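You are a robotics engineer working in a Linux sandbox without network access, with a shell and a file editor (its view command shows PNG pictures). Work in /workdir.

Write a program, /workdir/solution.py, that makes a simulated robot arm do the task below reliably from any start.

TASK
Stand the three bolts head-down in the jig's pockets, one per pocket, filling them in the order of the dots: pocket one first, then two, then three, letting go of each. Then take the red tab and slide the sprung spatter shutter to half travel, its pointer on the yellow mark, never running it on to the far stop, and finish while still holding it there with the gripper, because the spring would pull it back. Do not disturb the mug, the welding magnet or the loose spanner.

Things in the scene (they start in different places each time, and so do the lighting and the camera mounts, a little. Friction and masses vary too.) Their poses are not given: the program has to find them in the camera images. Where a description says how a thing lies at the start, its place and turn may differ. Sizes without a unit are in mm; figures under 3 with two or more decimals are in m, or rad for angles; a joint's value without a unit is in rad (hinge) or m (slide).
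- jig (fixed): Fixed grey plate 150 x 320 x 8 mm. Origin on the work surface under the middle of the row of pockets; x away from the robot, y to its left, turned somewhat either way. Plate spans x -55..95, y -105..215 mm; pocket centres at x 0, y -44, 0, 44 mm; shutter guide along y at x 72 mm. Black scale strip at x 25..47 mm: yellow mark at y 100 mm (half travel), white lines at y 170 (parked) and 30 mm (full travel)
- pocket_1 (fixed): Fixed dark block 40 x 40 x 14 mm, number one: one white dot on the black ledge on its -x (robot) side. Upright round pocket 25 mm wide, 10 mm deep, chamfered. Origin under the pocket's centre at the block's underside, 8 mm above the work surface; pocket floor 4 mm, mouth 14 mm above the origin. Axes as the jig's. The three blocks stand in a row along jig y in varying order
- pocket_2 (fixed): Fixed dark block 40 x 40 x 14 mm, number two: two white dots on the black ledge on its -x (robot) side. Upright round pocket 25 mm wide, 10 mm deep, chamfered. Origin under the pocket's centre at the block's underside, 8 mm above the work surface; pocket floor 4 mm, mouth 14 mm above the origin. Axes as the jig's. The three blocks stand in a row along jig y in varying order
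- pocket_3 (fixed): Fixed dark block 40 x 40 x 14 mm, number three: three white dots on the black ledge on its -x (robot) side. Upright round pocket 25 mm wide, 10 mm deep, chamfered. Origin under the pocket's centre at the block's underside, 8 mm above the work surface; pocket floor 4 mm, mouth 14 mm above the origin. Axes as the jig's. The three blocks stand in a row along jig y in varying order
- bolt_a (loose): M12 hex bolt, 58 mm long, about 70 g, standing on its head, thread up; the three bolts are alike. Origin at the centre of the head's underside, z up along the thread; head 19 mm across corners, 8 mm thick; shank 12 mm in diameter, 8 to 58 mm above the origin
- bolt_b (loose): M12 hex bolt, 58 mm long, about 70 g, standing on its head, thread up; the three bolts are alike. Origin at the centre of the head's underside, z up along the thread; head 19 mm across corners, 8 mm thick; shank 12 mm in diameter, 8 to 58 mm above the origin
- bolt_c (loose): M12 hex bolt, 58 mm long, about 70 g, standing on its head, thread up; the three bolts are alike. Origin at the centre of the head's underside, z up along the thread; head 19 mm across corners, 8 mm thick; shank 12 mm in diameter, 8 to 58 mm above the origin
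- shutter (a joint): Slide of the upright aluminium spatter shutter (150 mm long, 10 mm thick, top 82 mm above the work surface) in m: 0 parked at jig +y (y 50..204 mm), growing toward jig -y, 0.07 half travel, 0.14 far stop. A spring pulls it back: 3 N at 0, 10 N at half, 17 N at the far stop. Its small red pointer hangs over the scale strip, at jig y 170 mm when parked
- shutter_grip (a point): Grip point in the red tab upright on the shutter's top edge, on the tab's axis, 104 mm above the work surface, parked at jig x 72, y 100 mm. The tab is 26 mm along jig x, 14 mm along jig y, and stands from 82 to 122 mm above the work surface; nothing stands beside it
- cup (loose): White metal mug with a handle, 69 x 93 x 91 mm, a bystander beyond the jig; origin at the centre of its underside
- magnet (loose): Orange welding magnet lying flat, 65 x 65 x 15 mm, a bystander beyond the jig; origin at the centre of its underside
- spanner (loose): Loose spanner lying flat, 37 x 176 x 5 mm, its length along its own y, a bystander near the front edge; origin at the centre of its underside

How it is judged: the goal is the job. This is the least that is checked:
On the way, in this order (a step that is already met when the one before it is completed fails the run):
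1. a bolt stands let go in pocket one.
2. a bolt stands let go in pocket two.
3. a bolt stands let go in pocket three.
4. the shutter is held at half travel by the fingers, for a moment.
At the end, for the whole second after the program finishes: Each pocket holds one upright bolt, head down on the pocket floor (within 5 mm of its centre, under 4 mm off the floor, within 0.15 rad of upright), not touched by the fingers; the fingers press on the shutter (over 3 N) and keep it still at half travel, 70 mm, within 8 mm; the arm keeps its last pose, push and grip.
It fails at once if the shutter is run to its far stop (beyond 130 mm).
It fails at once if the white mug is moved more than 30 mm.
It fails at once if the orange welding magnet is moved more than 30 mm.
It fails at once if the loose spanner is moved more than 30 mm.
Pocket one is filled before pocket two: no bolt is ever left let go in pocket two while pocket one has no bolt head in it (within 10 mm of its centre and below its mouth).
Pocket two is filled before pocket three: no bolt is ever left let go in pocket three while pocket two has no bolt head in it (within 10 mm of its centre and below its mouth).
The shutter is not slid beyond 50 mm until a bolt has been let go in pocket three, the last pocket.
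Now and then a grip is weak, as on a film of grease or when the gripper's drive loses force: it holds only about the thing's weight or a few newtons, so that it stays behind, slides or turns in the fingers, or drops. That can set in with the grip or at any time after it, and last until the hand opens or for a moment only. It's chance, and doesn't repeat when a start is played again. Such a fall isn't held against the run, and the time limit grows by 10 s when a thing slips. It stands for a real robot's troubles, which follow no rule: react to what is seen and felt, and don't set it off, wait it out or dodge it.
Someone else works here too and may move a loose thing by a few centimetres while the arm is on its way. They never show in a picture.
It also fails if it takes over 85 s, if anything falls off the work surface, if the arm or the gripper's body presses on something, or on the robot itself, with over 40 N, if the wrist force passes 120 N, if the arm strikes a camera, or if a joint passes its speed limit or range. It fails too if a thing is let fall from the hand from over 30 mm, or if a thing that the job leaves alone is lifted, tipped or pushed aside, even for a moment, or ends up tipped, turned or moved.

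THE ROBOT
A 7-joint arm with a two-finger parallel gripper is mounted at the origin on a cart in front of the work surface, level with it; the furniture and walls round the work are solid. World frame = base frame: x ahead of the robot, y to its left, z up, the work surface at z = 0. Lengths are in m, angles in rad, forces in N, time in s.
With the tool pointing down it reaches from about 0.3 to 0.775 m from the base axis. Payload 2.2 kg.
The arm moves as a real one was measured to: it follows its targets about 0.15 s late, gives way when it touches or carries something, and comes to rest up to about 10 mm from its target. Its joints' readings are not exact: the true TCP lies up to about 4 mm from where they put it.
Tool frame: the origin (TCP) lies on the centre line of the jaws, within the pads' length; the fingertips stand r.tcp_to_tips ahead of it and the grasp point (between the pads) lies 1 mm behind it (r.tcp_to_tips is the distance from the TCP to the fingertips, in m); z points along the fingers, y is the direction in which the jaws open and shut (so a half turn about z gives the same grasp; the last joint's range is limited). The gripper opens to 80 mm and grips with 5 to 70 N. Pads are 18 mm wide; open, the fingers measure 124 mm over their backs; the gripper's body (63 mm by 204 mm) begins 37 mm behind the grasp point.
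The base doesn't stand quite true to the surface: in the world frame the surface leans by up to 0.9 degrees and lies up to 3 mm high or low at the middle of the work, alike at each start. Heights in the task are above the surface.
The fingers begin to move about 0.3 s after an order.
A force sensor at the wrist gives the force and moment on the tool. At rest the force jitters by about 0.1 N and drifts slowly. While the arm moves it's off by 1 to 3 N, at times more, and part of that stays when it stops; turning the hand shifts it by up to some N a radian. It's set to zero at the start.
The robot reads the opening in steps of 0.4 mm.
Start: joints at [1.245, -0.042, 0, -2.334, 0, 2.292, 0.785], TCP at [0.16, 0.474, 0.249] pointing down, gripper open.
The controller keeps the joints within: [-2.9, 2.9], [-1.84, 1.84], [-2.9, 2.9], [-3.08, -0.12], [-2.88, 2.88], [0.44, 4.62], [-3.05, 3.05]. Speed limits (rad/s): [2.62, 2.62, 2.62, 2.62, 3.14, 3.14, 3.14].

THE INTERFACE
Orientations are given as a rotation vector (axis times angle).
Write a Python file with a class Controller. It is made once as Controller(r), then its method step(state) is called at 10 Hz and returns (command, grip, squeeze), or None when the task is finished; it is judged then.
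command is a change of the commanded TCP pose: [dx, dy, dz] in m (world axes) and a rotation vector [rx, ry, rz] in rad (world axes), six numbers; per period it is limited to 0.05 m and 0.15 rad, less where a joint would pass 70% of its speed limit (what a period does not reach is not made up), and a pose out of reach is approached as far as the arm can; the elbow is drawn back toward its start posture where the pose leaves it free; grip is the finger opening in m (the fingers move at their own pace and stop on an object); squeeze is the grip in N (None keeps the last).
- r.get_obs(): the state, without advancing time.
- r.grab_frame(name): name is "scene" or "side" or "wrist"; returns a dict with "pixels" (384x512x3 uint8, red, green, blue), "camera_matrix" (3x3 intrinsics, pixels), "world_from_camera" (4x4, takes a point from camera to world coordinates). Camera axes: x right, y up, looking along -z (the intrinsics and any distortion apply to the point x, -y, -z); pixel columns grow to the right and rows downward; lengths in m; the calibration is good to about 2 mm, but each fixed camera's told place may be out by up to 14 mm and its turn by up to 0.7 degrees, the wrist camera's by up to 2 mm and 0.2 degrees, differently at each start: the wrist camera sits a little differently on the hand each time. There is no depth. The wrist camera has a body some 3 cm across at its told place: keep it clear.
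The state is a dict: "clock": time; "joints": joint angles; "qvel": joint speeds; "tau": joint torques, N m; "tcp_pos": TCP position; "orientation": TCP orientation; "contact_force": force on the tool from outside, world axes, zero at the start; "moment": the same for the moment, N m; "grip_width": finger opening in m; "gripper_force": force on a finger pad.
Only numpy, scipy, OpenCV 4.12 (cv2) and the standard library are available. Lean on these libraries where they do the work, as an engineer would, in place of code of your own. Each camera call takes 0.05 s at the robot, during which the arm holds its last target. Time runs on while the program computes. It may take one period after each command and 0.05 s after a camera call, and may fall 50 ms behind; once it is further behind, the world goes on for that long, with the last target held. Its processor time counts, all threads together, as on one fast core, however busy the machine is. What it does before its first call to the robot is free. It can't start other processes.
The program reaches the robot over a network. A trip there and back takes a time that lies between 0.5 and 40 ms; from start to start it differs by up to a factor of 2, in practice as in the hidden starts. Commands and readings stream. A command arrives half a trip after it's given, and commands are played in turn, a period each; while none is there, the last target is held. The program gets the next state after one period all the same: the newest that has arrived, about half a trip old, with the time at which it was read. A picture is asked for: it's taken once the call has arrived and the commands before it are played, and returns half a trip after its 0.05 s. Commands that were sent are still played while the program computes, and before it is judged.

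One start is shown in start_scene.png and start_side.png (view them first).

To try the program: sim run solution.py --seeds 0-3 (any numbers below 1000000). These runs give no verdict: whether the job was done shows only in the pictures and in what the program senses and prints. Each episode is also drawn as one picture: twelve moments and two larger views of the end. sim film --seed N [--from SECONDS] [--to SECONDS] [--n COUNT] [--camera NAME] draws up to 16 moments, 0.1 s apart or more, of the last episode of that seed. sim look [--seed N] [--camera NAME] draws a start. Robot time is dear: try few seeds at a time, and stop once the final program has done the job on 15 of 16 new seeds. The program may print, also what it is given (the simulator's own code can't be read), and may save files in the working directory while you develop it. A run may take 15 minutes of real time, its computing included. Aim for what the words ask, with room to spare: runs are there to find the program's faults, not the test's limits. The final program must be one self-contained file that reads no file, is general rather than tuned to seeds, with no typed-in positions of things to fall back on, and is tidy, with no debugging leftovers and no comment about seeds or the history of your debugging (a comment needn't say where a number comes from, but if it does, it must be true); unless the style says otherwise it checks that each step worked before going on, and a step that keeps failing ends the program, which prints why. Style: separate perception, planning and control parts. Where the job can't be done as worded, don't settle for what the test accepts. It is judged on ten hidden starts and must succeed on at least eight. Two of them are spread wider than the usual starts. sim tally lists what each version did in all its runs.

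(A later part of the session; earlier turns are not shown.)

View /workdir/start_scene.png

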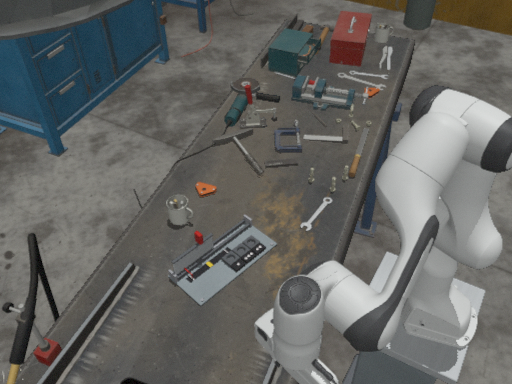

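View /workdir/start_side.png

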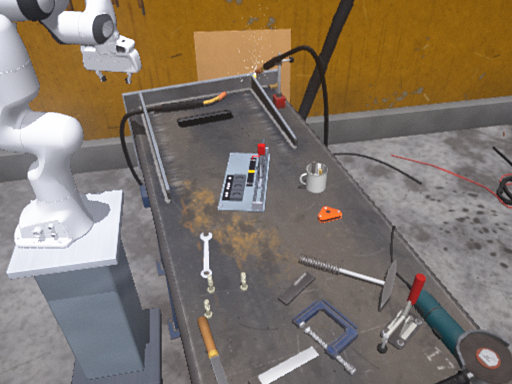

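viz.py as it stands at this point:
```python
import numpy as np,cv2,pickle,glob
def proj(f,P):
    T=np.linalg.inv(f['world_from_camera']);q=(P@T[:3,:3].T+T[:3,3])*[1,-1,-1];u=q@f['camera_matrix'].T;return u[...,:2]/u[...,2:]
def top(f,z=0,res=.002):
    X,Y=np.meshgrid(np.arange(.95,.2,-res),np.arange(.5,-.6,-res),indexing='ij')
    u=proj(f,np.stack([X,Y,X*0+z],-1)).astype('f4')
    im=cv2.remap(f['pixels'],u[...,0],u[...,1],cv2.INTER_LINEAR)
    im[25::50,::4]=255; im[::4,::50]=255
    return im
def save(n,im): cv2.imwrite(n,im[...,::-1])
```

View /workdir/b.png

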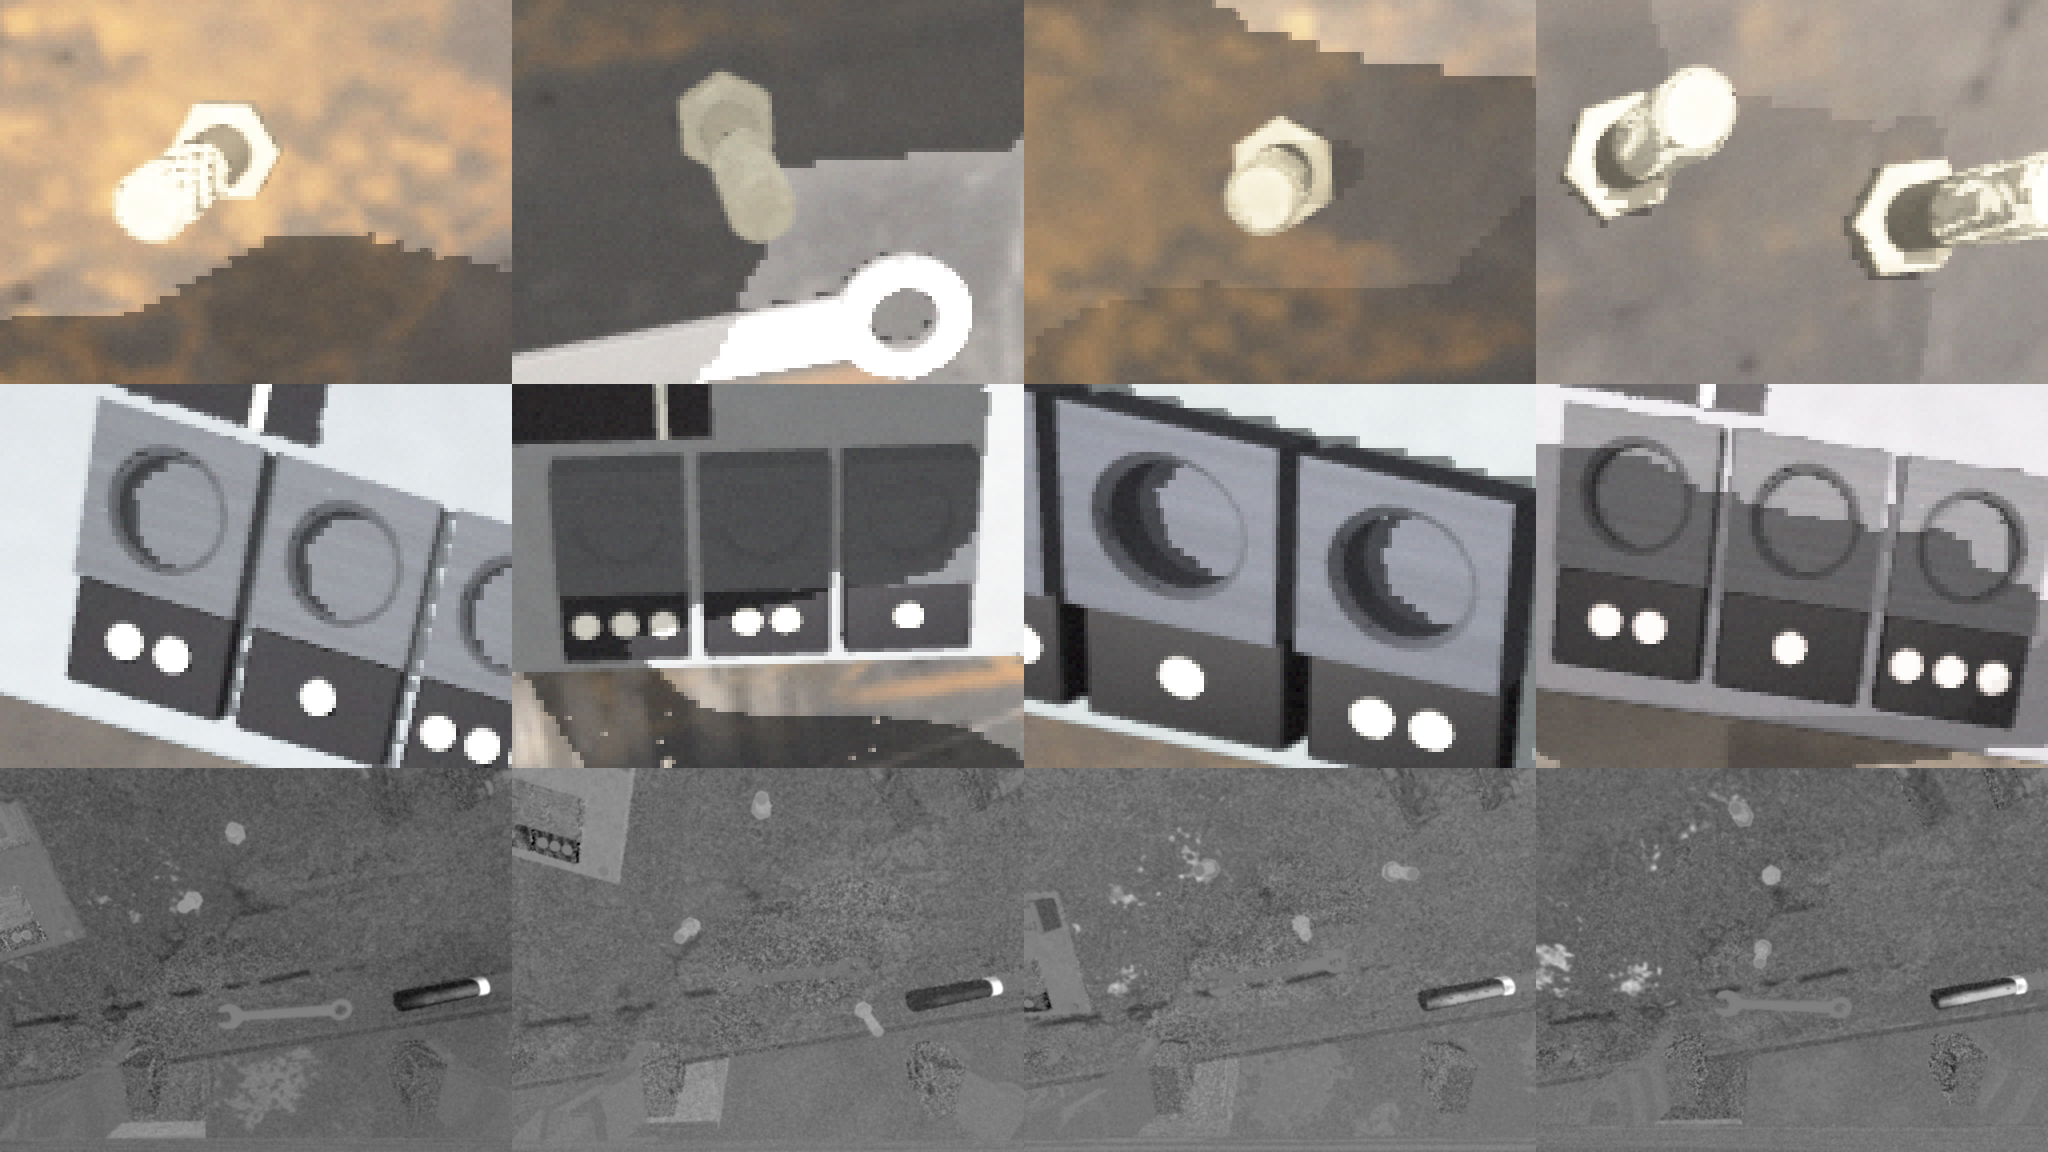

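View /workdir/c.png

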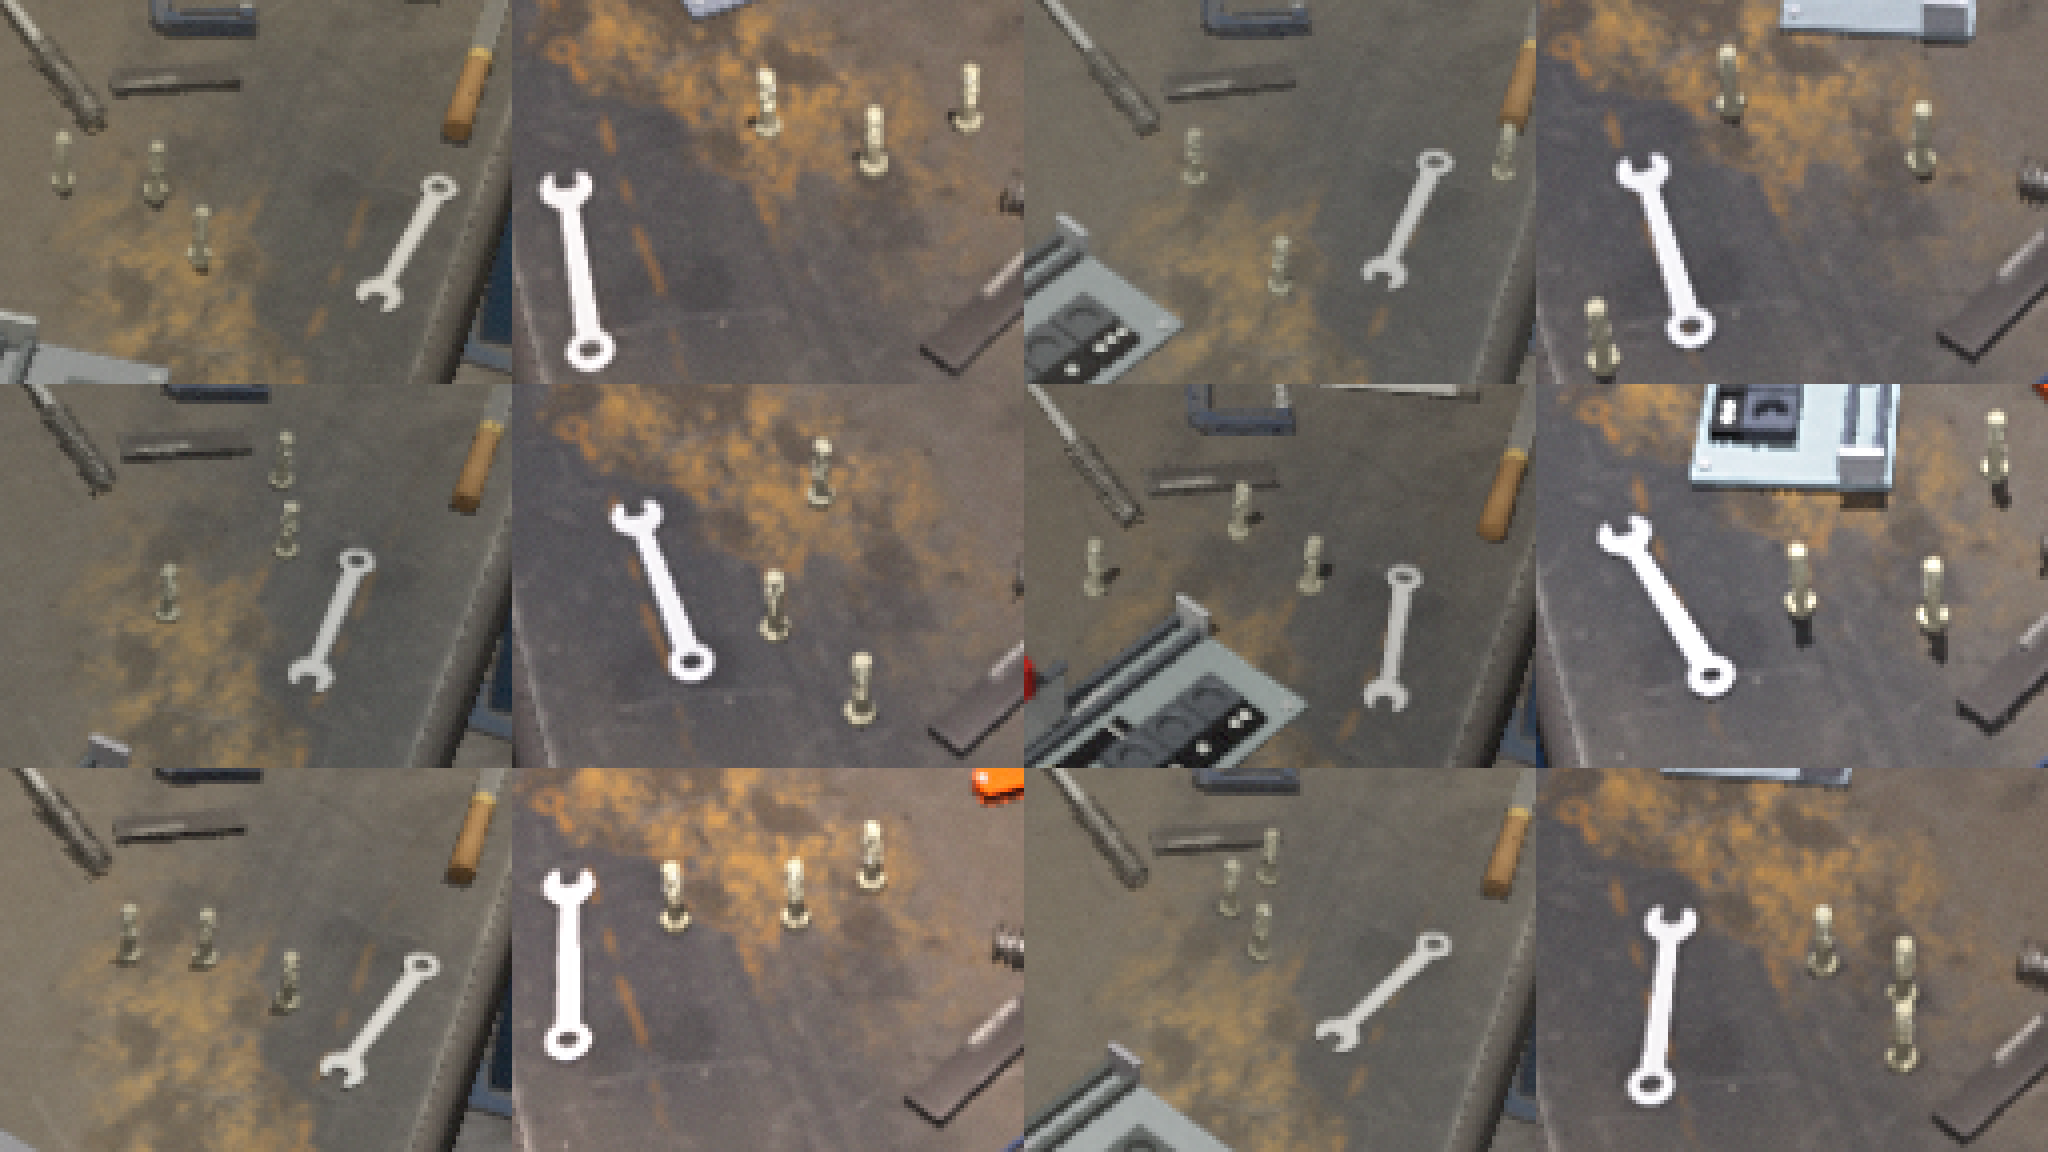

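```bash
cd /workdir; cat > m1.py <<'E'
from viz import *
import itertools
from scipy.spatial.transform import Rotation as Rot
np.set_printoptions(precision=1,suppress=True,linewidth=150)
A=[pickle.load(open(f,'rb')) for f in sorted(glob.glob('d/s_*'))]
def ray(f,u):
    d=np.c_[u,np.ones(len(u))]@np.linalg.inv(f['camera_matrix']).T*[1,-1,-1];d=d@f['world_from_camera'][:3,:3].T;return f['world_from_camera'][:3,3],d/np.linalg.norm(d,axis=1)[:,None]
def onz(f,u,z):
    o,d=ray(f,u);return o+d*((z-o[2])/d[:,2:])
def dots(f):
    g=np.log(f['pixels'].min(2)+10.).astype('f4');k=cv2.getStructuringElement(2,(17,17))
    th=cv2.morphologyEx(g,cv2.MORPH_TOPHAT,k);n,l,s,c=cv2.connectedComponentsWithStats((th>.8).astype('u1'))
    ok=[i for i in range(1,n) if 25<s[i,4]<120 and s[i,4]>.62*s[i,2]*s[i,3] and .7<s[i,2]/s[i,3]<1.45]
    return c[ok]
def yel(f):
    p=f['pixels'].astype('f4');m=(p[...,2]<.65*p[...,1])&(p[...,1]>.8*p[...,0])&(p[...,1]>90)
    n,l,s,c=cv2.connectedComponentsWithStats(m.astype('u1'));i=1+s[1:,4].argmax();return c[i:i+1]
def tri(fs,us):
    M=0;b=0
    for f,u in zip(fs,us):
        o,d=ray(f,u[None]);P=np.eye(3)-d.T@d;M=M+P;b=b+P@o
    p=np.linalg.solve(M,b);return p,np.linalg.norm(proj(fs[0],p)-us[0])
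for fr,log in A:
    a,b=fr[2:4];ua,ub=dots(a),dots(b);pa,pb=onz(a,ua,.015),onz(b,ub,.015)
    R=[]
    for i,p in enumerate(pa):
        j=np.linalg.norm(pb-p,axis=1).argmin()
        if np.linalg.norm(pb[j]-p)<.007: q,e=tri((a,b),(ua[i],ub[j]));R.append(np.r_[q*1000,e])
    R=np.array(sorted(R,key=lambda r:r[1]));print(R.T,np.linalg.norm(np.diff(R[:,:3],axis=0),axis=1)); q,e=tri((a,b),(yel(a)[0],yel(b)[0]));print('yellow',q*1000,e)
    for f in fr[2:4]:
        T=np.eye(4);T[:3,:3]=Rot.from_rotvec(f['st']['orientation']).as_matrix();T[:3,3]=f['st']['tcp_pos'];print((np.linalg.inv(T)@f['world_from_camera'])[:3].ravel()*1000)
for st,p,r in A[0][1][:75]: print(round(st['clock'],2),p*1000,(st['tcp_pos']-p)*1000,(Rot.from_rotvec(st['orientation'])*Rot.from_rotvec(r).inv()).as_rotvec()*1000,st['contact_force'])
E
python3 m1.py
```

View /workdir/pics/film_8_3.png

```text
[[470.4 467.  460.4 456.9 453.9 445.3]
 [ 12.8  24.3  49.5  61.   72.4 103.3]
 [ 18.5  18.1  18.7  18.7  19.2  18.8]
 [  0.2   0.3   0.3   0.3   0.4   0.3]] [12.  26.1 12.  11.8 32.1]
yellow [491.9 184.5 -11.9] 1.2857879883711816
[  -0.1  951.   309.2   65.5 1000.    -0.     0.6   -9.7    0.5  309.2 -951.   -84. ]
[  -0.3  951.   309.2   65.4 1000.     0.1    0.8   -9.6    0.8  309.2 -951.   -84. ]
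[[559.5 562.8 566.2 575.2 586.2 589.5]
 [-38.4 -26.9 -15.3  15.5  52.1  63.6]
 [ 19.4  19.4  19.5  20.3  21.4  21.2]
 [  0.5   0.4   0.4   0.3   0.4   0.4]] [12.  12.1 32.2 38.2 11.9]
Traceback (most recent call last):
  File "/workdir/m1.py", line 29, in <module>
    R=np.array(sorted(R,key=lambda r:r[1]));print(R.T,np.linalg.norm(np.diff(R[:,:3],axis=0),axis=1)); q,e=tri((a,b),(yel(a)[0],yel(b)[0]));print('yellow',q*1000,e)
                                                                                                                      ~~~^^^
  File "/workdir/m1.py", line 17, in yel
    n,l,s,c=cv2.connectedComponentsWithStats(m.astype('u1'));i=1+s[1:,4].argmax();return c[i:i+1]
                                                                 ~~~~~~~~~~~~~~^^
ValueError: attempt to get argmax of an empty sequence
```

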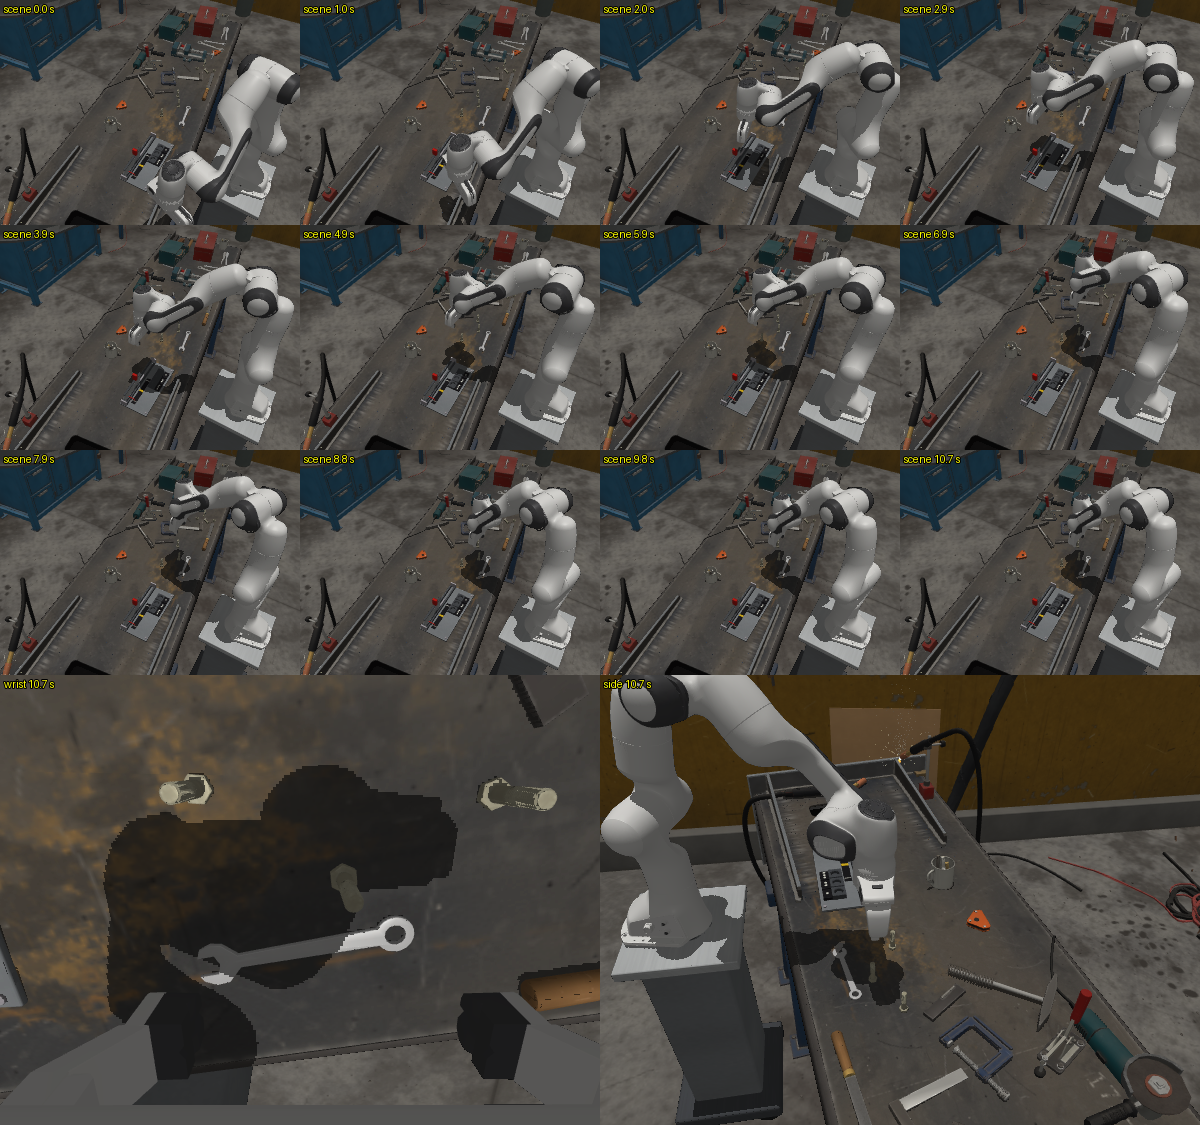

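```bash
cd /workdir; sed -i 's/;i=1+s\[1:,4\].argmax();return c\[i:i+1\]/;i=1+s[1:,4].argmax() if n>1 else 0;return c[i:i+1]/' m1.py; cat >> m1.py <<'E'
# rectified jig
out=[]
for k,(fi) in ((1,3),(3,4),(3,3),(5,3)):
    fr=A[k][0];f=fr[fi];p=onz(fr[3],dots(fr[3]),.020);c=np.median(p,0);p=p[np.linalg.norm(p-c,axis=1)<.09];c=p.mean(0);ey=np.linalg.svd(p-c)[2][0];ey*=np.sign(ey[1]);ex=np.cross(ey,[0,0,1])
    X,Y=np.meshgrid(np.arange(.15,-.03,-.0003),np.arange(.14,-.14,-.0003),indexing='ij')
    u=proj(f,c+X[...,None]*ex+Y[...,None]*ey+[0,0,.002]).astype('f4');im=cv2.remap(f['pixels'],u[...,0],u[...,1],cv2.INTER_CUBIC)
    for x in np.arange(-.02,.15,.01): im[int(round((.15-x)/.0003)),::6]=(255,0,0) if abs(x)>1e-6 else (0,255,0)
    out.append(im)
save('a.png',np.vstack([np.hstack(out[:2]),np.hstack(out[2:])]))
E
python3 m1.py
```

View /workdir/a.png

```text
[[470.4 467.  460.4 456.9 453.9 445.3]
 [ 12.8  24.3  49.5  61.   72.4 103.3]
 [ 18.5  18.1  18.7  18.7  19.2  18.8]
 [  0.2   0.3   0.3   0.3   0.4   0.3]] [12.  26.1 12.  11.8 32.1]
yellow [491.9 184.5 -11.9] 1.2857879883711816
[  -0.1  951.   309.2   65.5 1000.    -0.     0.6   -9.7    0.5  309.2 -951.   -84. ]
[  -0.3  951.   309.2   65.4 1000.     0.1    0.8   -9.6    0.8  309.2 -951.   -84. ]
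[[559.5 562.8 566.2 575.2 586.2 589.5]
 [-38.4 -26.9 -15.3  15.5  52.1  63.6]
 [ 19.4  19.4  19.5  20.3  21.4  21.2]
 [  0.5   0.4   0.4   0.3   0.4   0.4]] [12.  12.1 32.2 38.2 11.9]
yellow [565.1  71.1 224.4] 172.21277593237693
[  -0.1  951.   309.2   65.5 1000.    -0.1    0.6   -9.7    0.5  309.2 -951.   -84. ]
[  -0.3  951.   309.2   65.4 1000.     0.1    0.8   -9.6    0.7  309.2 -951.   -84. ]
[[385.6 383.7 383.  381.5 381.3 380.4]
 [ 58.8  97.1 109.  135.3 147.2 159.2]
 [ 17.8  18.   18.1  17.9  18.1  17.9]
 [  0.3   0.4   0.3   0.3   0.4   0.3]] [38.3 12.  26.3 11.9 12. ]
yellow [446.8 206.2  10.4] 0.24241325361412394
[  -0.1  951.   309.2   65.5 1000.    -0.     0.6   -9.7    0.5  309.2 -951.   -84. ]
[  -0.3  951.   309.2   65.4 1000.     0.1    0.8   -9.7    0.7  309.2 -951.   -84. ]
[[ 458.6  461.4  470.5  478.1  481.2  484.1]
 [-109.7  -98.1  -61.4  -30.3  -18.5   -6.7]
 [  18.4   18.2   18.1   17.7   17.9   18.8]
 [   0.2    0.2    0.2    0.2    0.2    0.2]] [12.  37.8 32.  12.2 12.1]
yellow [561.6  19.4  10.4] 0.1336676258639971
[  -0.1  951.   309.2   65.5 1000.    -0.     0.6   -9.7    0.5  309.2 -951.   -84. ]
[  -0.3  951.   309.2   65.4 1000.     0.     0.8   -9.7    0.7  309.2 -951.   -84. ]
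[[536.5 538.1 539.8 543.8 548.7 550.3]
 [ 91.2 103.  114.9 146.7 184.4 196.5]
 [ 18.4  19.2  19.1  18.9  19.5  19. ]
 [  0.    0.2   0.1   0.2   0.1   0.2]] [12.  11.9 32.1 38.  12.2]
yellow [572.4  20.8 493.4] 162.24515135952583
[  -0.1  951.   309.2   65.5 1000.    -0.1    0.5   -9.7    0.5  309.2 -951.   -84. ]
[  -0.3  951.   309.2   65.4 1000.     0.1    0.8   -9.6    0.7  309.2 -951.   -84. ]
[[465.4 468.7 474.9 477.9 481.  488.7]
 [ 16.1  27.6  53.1  64.6  76.2 107.3]
 [ 16.3  17.1  17.1  17.1  17.6  17.7]
 [  0.4   0.4   0.3   0.4   0.4   0.4]] [12.1 26.2 11.9 12.1 32.1]
yellow [569.3 145.1   9.3] 0.3945581824478092
[  -0.1  951.   309.2   65.5 1000.    -0.     0.6   -9.7    0.5  309.2 -951.   -84. ]
[  -0.3  951.   309.2   65.4 1000.     0.1    0.8   -9.7    0.7  309.2 -951.   -84. ]
0.0 [161.3 470.9 248.4] [-1.6  1.6 -0.1] [-0.   0.   5.8] [0. 0. 0.]
0.21 [165.9 466.1 248.7] [-6.2  6.4 -0.4] [-0.1  0.  22.6] [-0.1  0.  -0. ]
0.31 [173.2 458.5 249.2] [-13.1  13.8  -0.9] [-0.1  0.2 48.6] [-0.4  0.6  0.2]
0.41 [183.  448.3 249.8] [-20.   22.2  -2.3] [-1.8  1.1 77.8] [-0.7  0.4  0.8]
0.51 [195.1 435.9 250.5] [-24.9  30.2  -4.8] [ -5.4   3.2 105.1] [-0.8  1.8  1.1]
0.61 [209.1 421.4 251.4] [-28.3  37.   -6.9] [ -8.5   5.7 129.5] [-0.6  1.5 -1. ]
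0.71 [224.8 405.1 252.4] [-31.4  42.4  -7.7] [ -9.2   8.1 149.6] [-0.1  0.6 -2. ]
0.81 [241.9 387.3 253.5] [-34.7  46.8  -7.6] [ -7.7  10.6 166.4] [-0.2 -0.   0.4]
0.91 [260.2 368.4 254.7] [-37.9  50.1  -7.2] [ -4.8  13.5 179.9] [-0.9  1.4 -1.3]
1.01 [279.5 348.4 255.9] [-40.4  52.4  -7. ] [ -2.1  15.1 191.1] [-1.2 -0.6  1. ]
1.11 [299.4 327.8 257.2] [-42.1  53.9  -7. ] [  0.   14.8 200.1] [-2.   0.5 -0.7]
1.21 [319.6 306.8 258.5] [-43.2  54.8  -7. ] [  2.1  13.7 206.6] [-0.3  0.4 -2. ]
1.31 [340.  285.7 259.8] [-43.9  55.1  -6.9] [  4.6  11.8 210.6] [-1.5  0.4  2.1]
1.41 [360.3 264.7 261.1] [-44.   54.7  -6.7] [  7.2   9.2 212.1] [ 0.6  0.4 -0.3]
1.51 [380.2 244.1 262.4] [-43.7  53.7  -6.5] [  9.8   6.3 211. ] [-0.8  0.4  0.8]
1.61 [399.4 224.2 263.6] [-44.   51.1  -7.2] [ 11.5   4.8 207.3] [-2.4  2.9 -2. ]
1.71 [417.8 205.2 264.8] [-44.3  48.   -6.9] [ 14.4   1.9 201.1] [-2.1 -1.1 -1.5]
1.81 [434.9 187.4 265.8] [-43.9  44.7  -4.6] [ 20.4  -4.8 192.5] [-1.7  1.3  1.4]
1.91 [450.6 171.2 266.8] [-42.7  41.   -1.7] [ 25.8 -13.2 181.6] [-0.3  0.6  1.5]
2.01 [464.6 156.7 267.7] [-40.4  36.6  -0.2] [ 26.4 -20.  168.6] [-1.2 -0.9 -0.5]
2.11 [476.7 144.2 268.5] [-36.6  31.7   0.1] [ 22.2 -24.5 153.5] [-2.3  0.4 -0.5]
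2.21 [486.5 134.  269.1] [-31.6  26.4  -0.1] [ 15.1 -27.4 136.2] [-0.2  1.4 -0.9]
2.31 [493.8 126.4 269.6] [-25.7  20.4  -0.4] [  6.8 -29.1 116.3] [ 0.1 -0.2  1.2]
2.41 [498.4 121.6 269.9] [-19.2  13.9  -0.4] [  0.4 -29.5  93. ] [-1.1 -1.4  0.8]
2.51 [500. 120. 270.] [-12.    7.1  -0.3] [ -2.3 -28.5  65.9] [-1.6  0.8  0.6]
2.61 [500. 120. 270.] [-5.8  1.  -0.2] [ -3.4 -26.9  41.6] [-1.6  0.   1. ]
2.71 [500. 120. 270.] [-2.2 -2.2 -0.4] [ -4.  -24.8  27.1] [-1.3 -1.3  0.4]
2.81 [500. 120. 270.] [-1.2 -2.3 -0.6] [ -4.4 -23.   21.3] [-1.7 -0.1  0.3]
2.91 [500. 120. 270.] [-1.5 -1.1 -0.7] [ -4.8 -22.1  19.8] [-2.1 -0.1 -0. ]
3.01 [500. 120. 270.] [-1.7 -0.6 -0.6] [ -5.2 -21.9  19.1] [-2.   0.2 -0. ]
3.11 [500. 120. 270.] [-1.6 -0.8 -0.5] [ -5.4 -21.9  18.3] [-1.8 -0.1 -0.2]
3.21 [500. 120. 270.] [-1.6 -1.1 -0.5] [ -5.6 -21.9  17.4] [-1.4 -0.  -0.6]
3.31 [500. 120. 270.] [-1.6 -1.2 -0.4] [ -5.7 -21.9  17. ] [-1.9  0.3 -0.2]
3.41 [500.  116.7 270. ] [-1.6  2.3 -0.4] [ -5.8 -22.   16.9] [-1.7 -0.1  0.1]
3.56 [500.  107.4 270. ] [-1.6 11.5 -0.3] [ -6.  -22.   16.5] [-1.9  0.1 -0.1]
3.66 [500.   93.4 270. ] [-1.4 24.  -0.3] [ -6.4 -21.5  13.7] [-2.1  0.6 -0.6]
3.76 [500.   75.9 270. ] [-0.5 36.  -0.5] [ -7.  -19.8   2.9] [-1.3  1.  -0.6]
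3.86 [500.   56.1 270. ] [ 1.2 44.8 -0.8] [ -8.  -16.8  -8. ] [-2.3  1.1 -0.7]
3.96 [500.  35. 270.] [ 3.3 49.8 -1.5] [ -9.  -13.6 -14.1] [-2.9  0.9 -2.1]
4.06 [500.   13.9 270. ] [ 5.  51.2 -2.9] [ -9.7 -10.  -18.2] [-0.8  1.3  0.2]
4.16 [500.   -5.9 270. ] [ 6.1 49.5 -4.2] [ -9.8  -6.6 -21.1] [-1.   0.2  0.6]
4.26 [500.  -23.4 270. ] [ 6.6 45.3 -4.7] [ -9.1  -4.8 -22.9] [-1.4 -1.6 -0. ]
4.36 [500.  -37.4 270. ] [ 6.4 38.6 -4.4] [ -8.   -4.6 -23.6] [-0.2 -0.7  2. ]
4.46 [500.  -46.7 270. ] [ 5.8 29.2 -3.9] [ -7.   -5.2 -23.5] [-2.  -0.4  0.4]
4.56 [500. -50. 270.] [ 5.1 17.2 -3.7] [ -6.8  -5.5 -22.5] [-1.2 -0.8  1. ]
4.66 [500. -50. 270.] [ 4.3  6.2 -3.7] [ -6.8  -5.3 -20.9] [-0.9 -1.3 -0.4]
4.76 [500. -50. 270.] [ 3.7  0.3 -3.7] [ -6.9  -5.2 -19. ] [-1.5 -1.1  0.1]
4.86 [500. -50. 270.] [ 3.6 -1.  -3.7] [ -7.   -5.2 -17. ] [-1.7 -0.1  0.1]
4.96 [500. -50. 270.] [ 3.7  0.4 -3.6] [ -7.4  -5.3 -14.2] [-2.4 -0.3 -0. ]
5.06 [500. -50. 270.] [ 3.8  1.4 -3.6] [ -7.9  -5.4 -12.2] [-1.9  0.3  0.4]
5.16 [500. -50. 270.] [ 3.8  1.2 -3.5] [ -8.4  -5.5 -12.4] [-1.7 -0.2  0. ]
5.26 [500. -50. 270.] [ 3.8  0.8 -3.4] [ -8.9  -5.6 -13. ] [-1.9  0.3 -0. ]
5.36 [500. -50. 270.] [ 3.8  0.6 -3.3] [ -9.4  -5.7 -13.2] [-1.8  0.2  0. ]
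5.46 [499.6 -53.9 270. ] [ 4.2  4.5 -3.3] [ -9.9  -5.8 -13. ] [-1.8  0.1 -0.1]
5.62 [498.5 -64.8 270. ] [ 5.3 15.3 -3.2] [-10.6  -5.9 -12.8] [-1.9  0.5  0.1]
5.72 [496.9 -81.3 270. ] [ 6.7 29.9 -3.2] [-10.8  -5.9 -12.9] [-2.2  1.1 -0.6]
5.82 [ 494.8 -101.9  270. ] [ 8.  43.4 -3.2] [-10.9  -5.7 -13.9] [-2.2  1.3 -0.7]
5.92 [ 492.5 -125.2  270. ] [ 8.5 52.9 -3.2] [-11.1  -5.4 -15.7] [-2.6  1.7 -0.9]
6.02 [ 490. -150.  270.] [ 7.8 57.9 -3.2] [-10.9  -5.  -18.1] [-1.9  1.7  0.1]
6.12 [ 487.5 -174.8  270. ] [ 5.7 59.3 -2.9] [-10.5  -5.4 -20.2] [-1.3  1.5 -0.1]
6.22 [ 485.2 -198.1  270. ] [ 3.2 58.  -1.2] [-11.   -8.8 -21.2] [-2.1  1.5  1.7]
6.32 [ 483.1 -218.8  270. ] [ 0.8 54.   1. ] [-13.1 -13.3 -20.9] [-2.7 -0.2 -1. ]
6.42 [ 481.5 -235.2  270. ] [-1.3 46.6  2.1] [-17.2 -15.7 -19.6] [-1.8  0.5  1.2]
6.52 [ 480.4 -246.1  270. ] [-2.8 35.9  2. ] [-20.5 -16.3 -18.4] [-2.3 -1.2  0.1]
6.62 [ 480. -250.  270.] [-3.7 21.9  1.3] [-22.3 -16.6 -17.2] [-2.3 -0.1 -0.8]
6.72 [ 480. -250.  270.] [-4.   8.6  0.4] [-23.5 -16.7 -15.6] [-3.  -2.5  0.8]
6.82 [ 480. -250.  270.] [-3.9  1.2 -0.3] [-23.5 -15.1 -14.1] [-1.9 -0.6 -1.2]
6.92 [ 480. -250.  270.] [-3.1 -0.5 -0.7] [-23.  -13.4 -12.2] [-2.4 -0.1 -0.3]
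7.02 [ 480. -250.  270.] [-2.1  1.  -0.7] [-22.4 -12.4  -8.9] [-1.7  0.2  0.2]
7.12 [ 480. -250.  270.] [-1.6  2.  -0.6] [-22.  -12.3  -6.8] [-2.2  0.5  0.3]
7.22 [ 480. -250.  270.] [-1.7  1.9 -0.6] [-21.7 -12.2  -7.1] [-1.8  0.4  0. ]
7.32 [ 480. -250.  270.] [-1.9  1.5 -0.6] [-21.4 -12.2  -8. ] [-2.  -0.4  0.3]
7.42 [ 480. -250.  270.] [-1.9  1.4 -0.7] [-21.1 -12.3  -8.2] [-2.1 -0.2 -0.1]
7.52 [ 480.  -250.   267.2] [-1.8  1.5  2.1] [-20.9 -12.5  -8. ] [-2.1 -0.1  0.2]
7.67 [ 480.  -250.   259.6] [-1.8  1.6  9.7] [-20.6 -12.6  -7.8] [-2.  -0.2  0.1]
```

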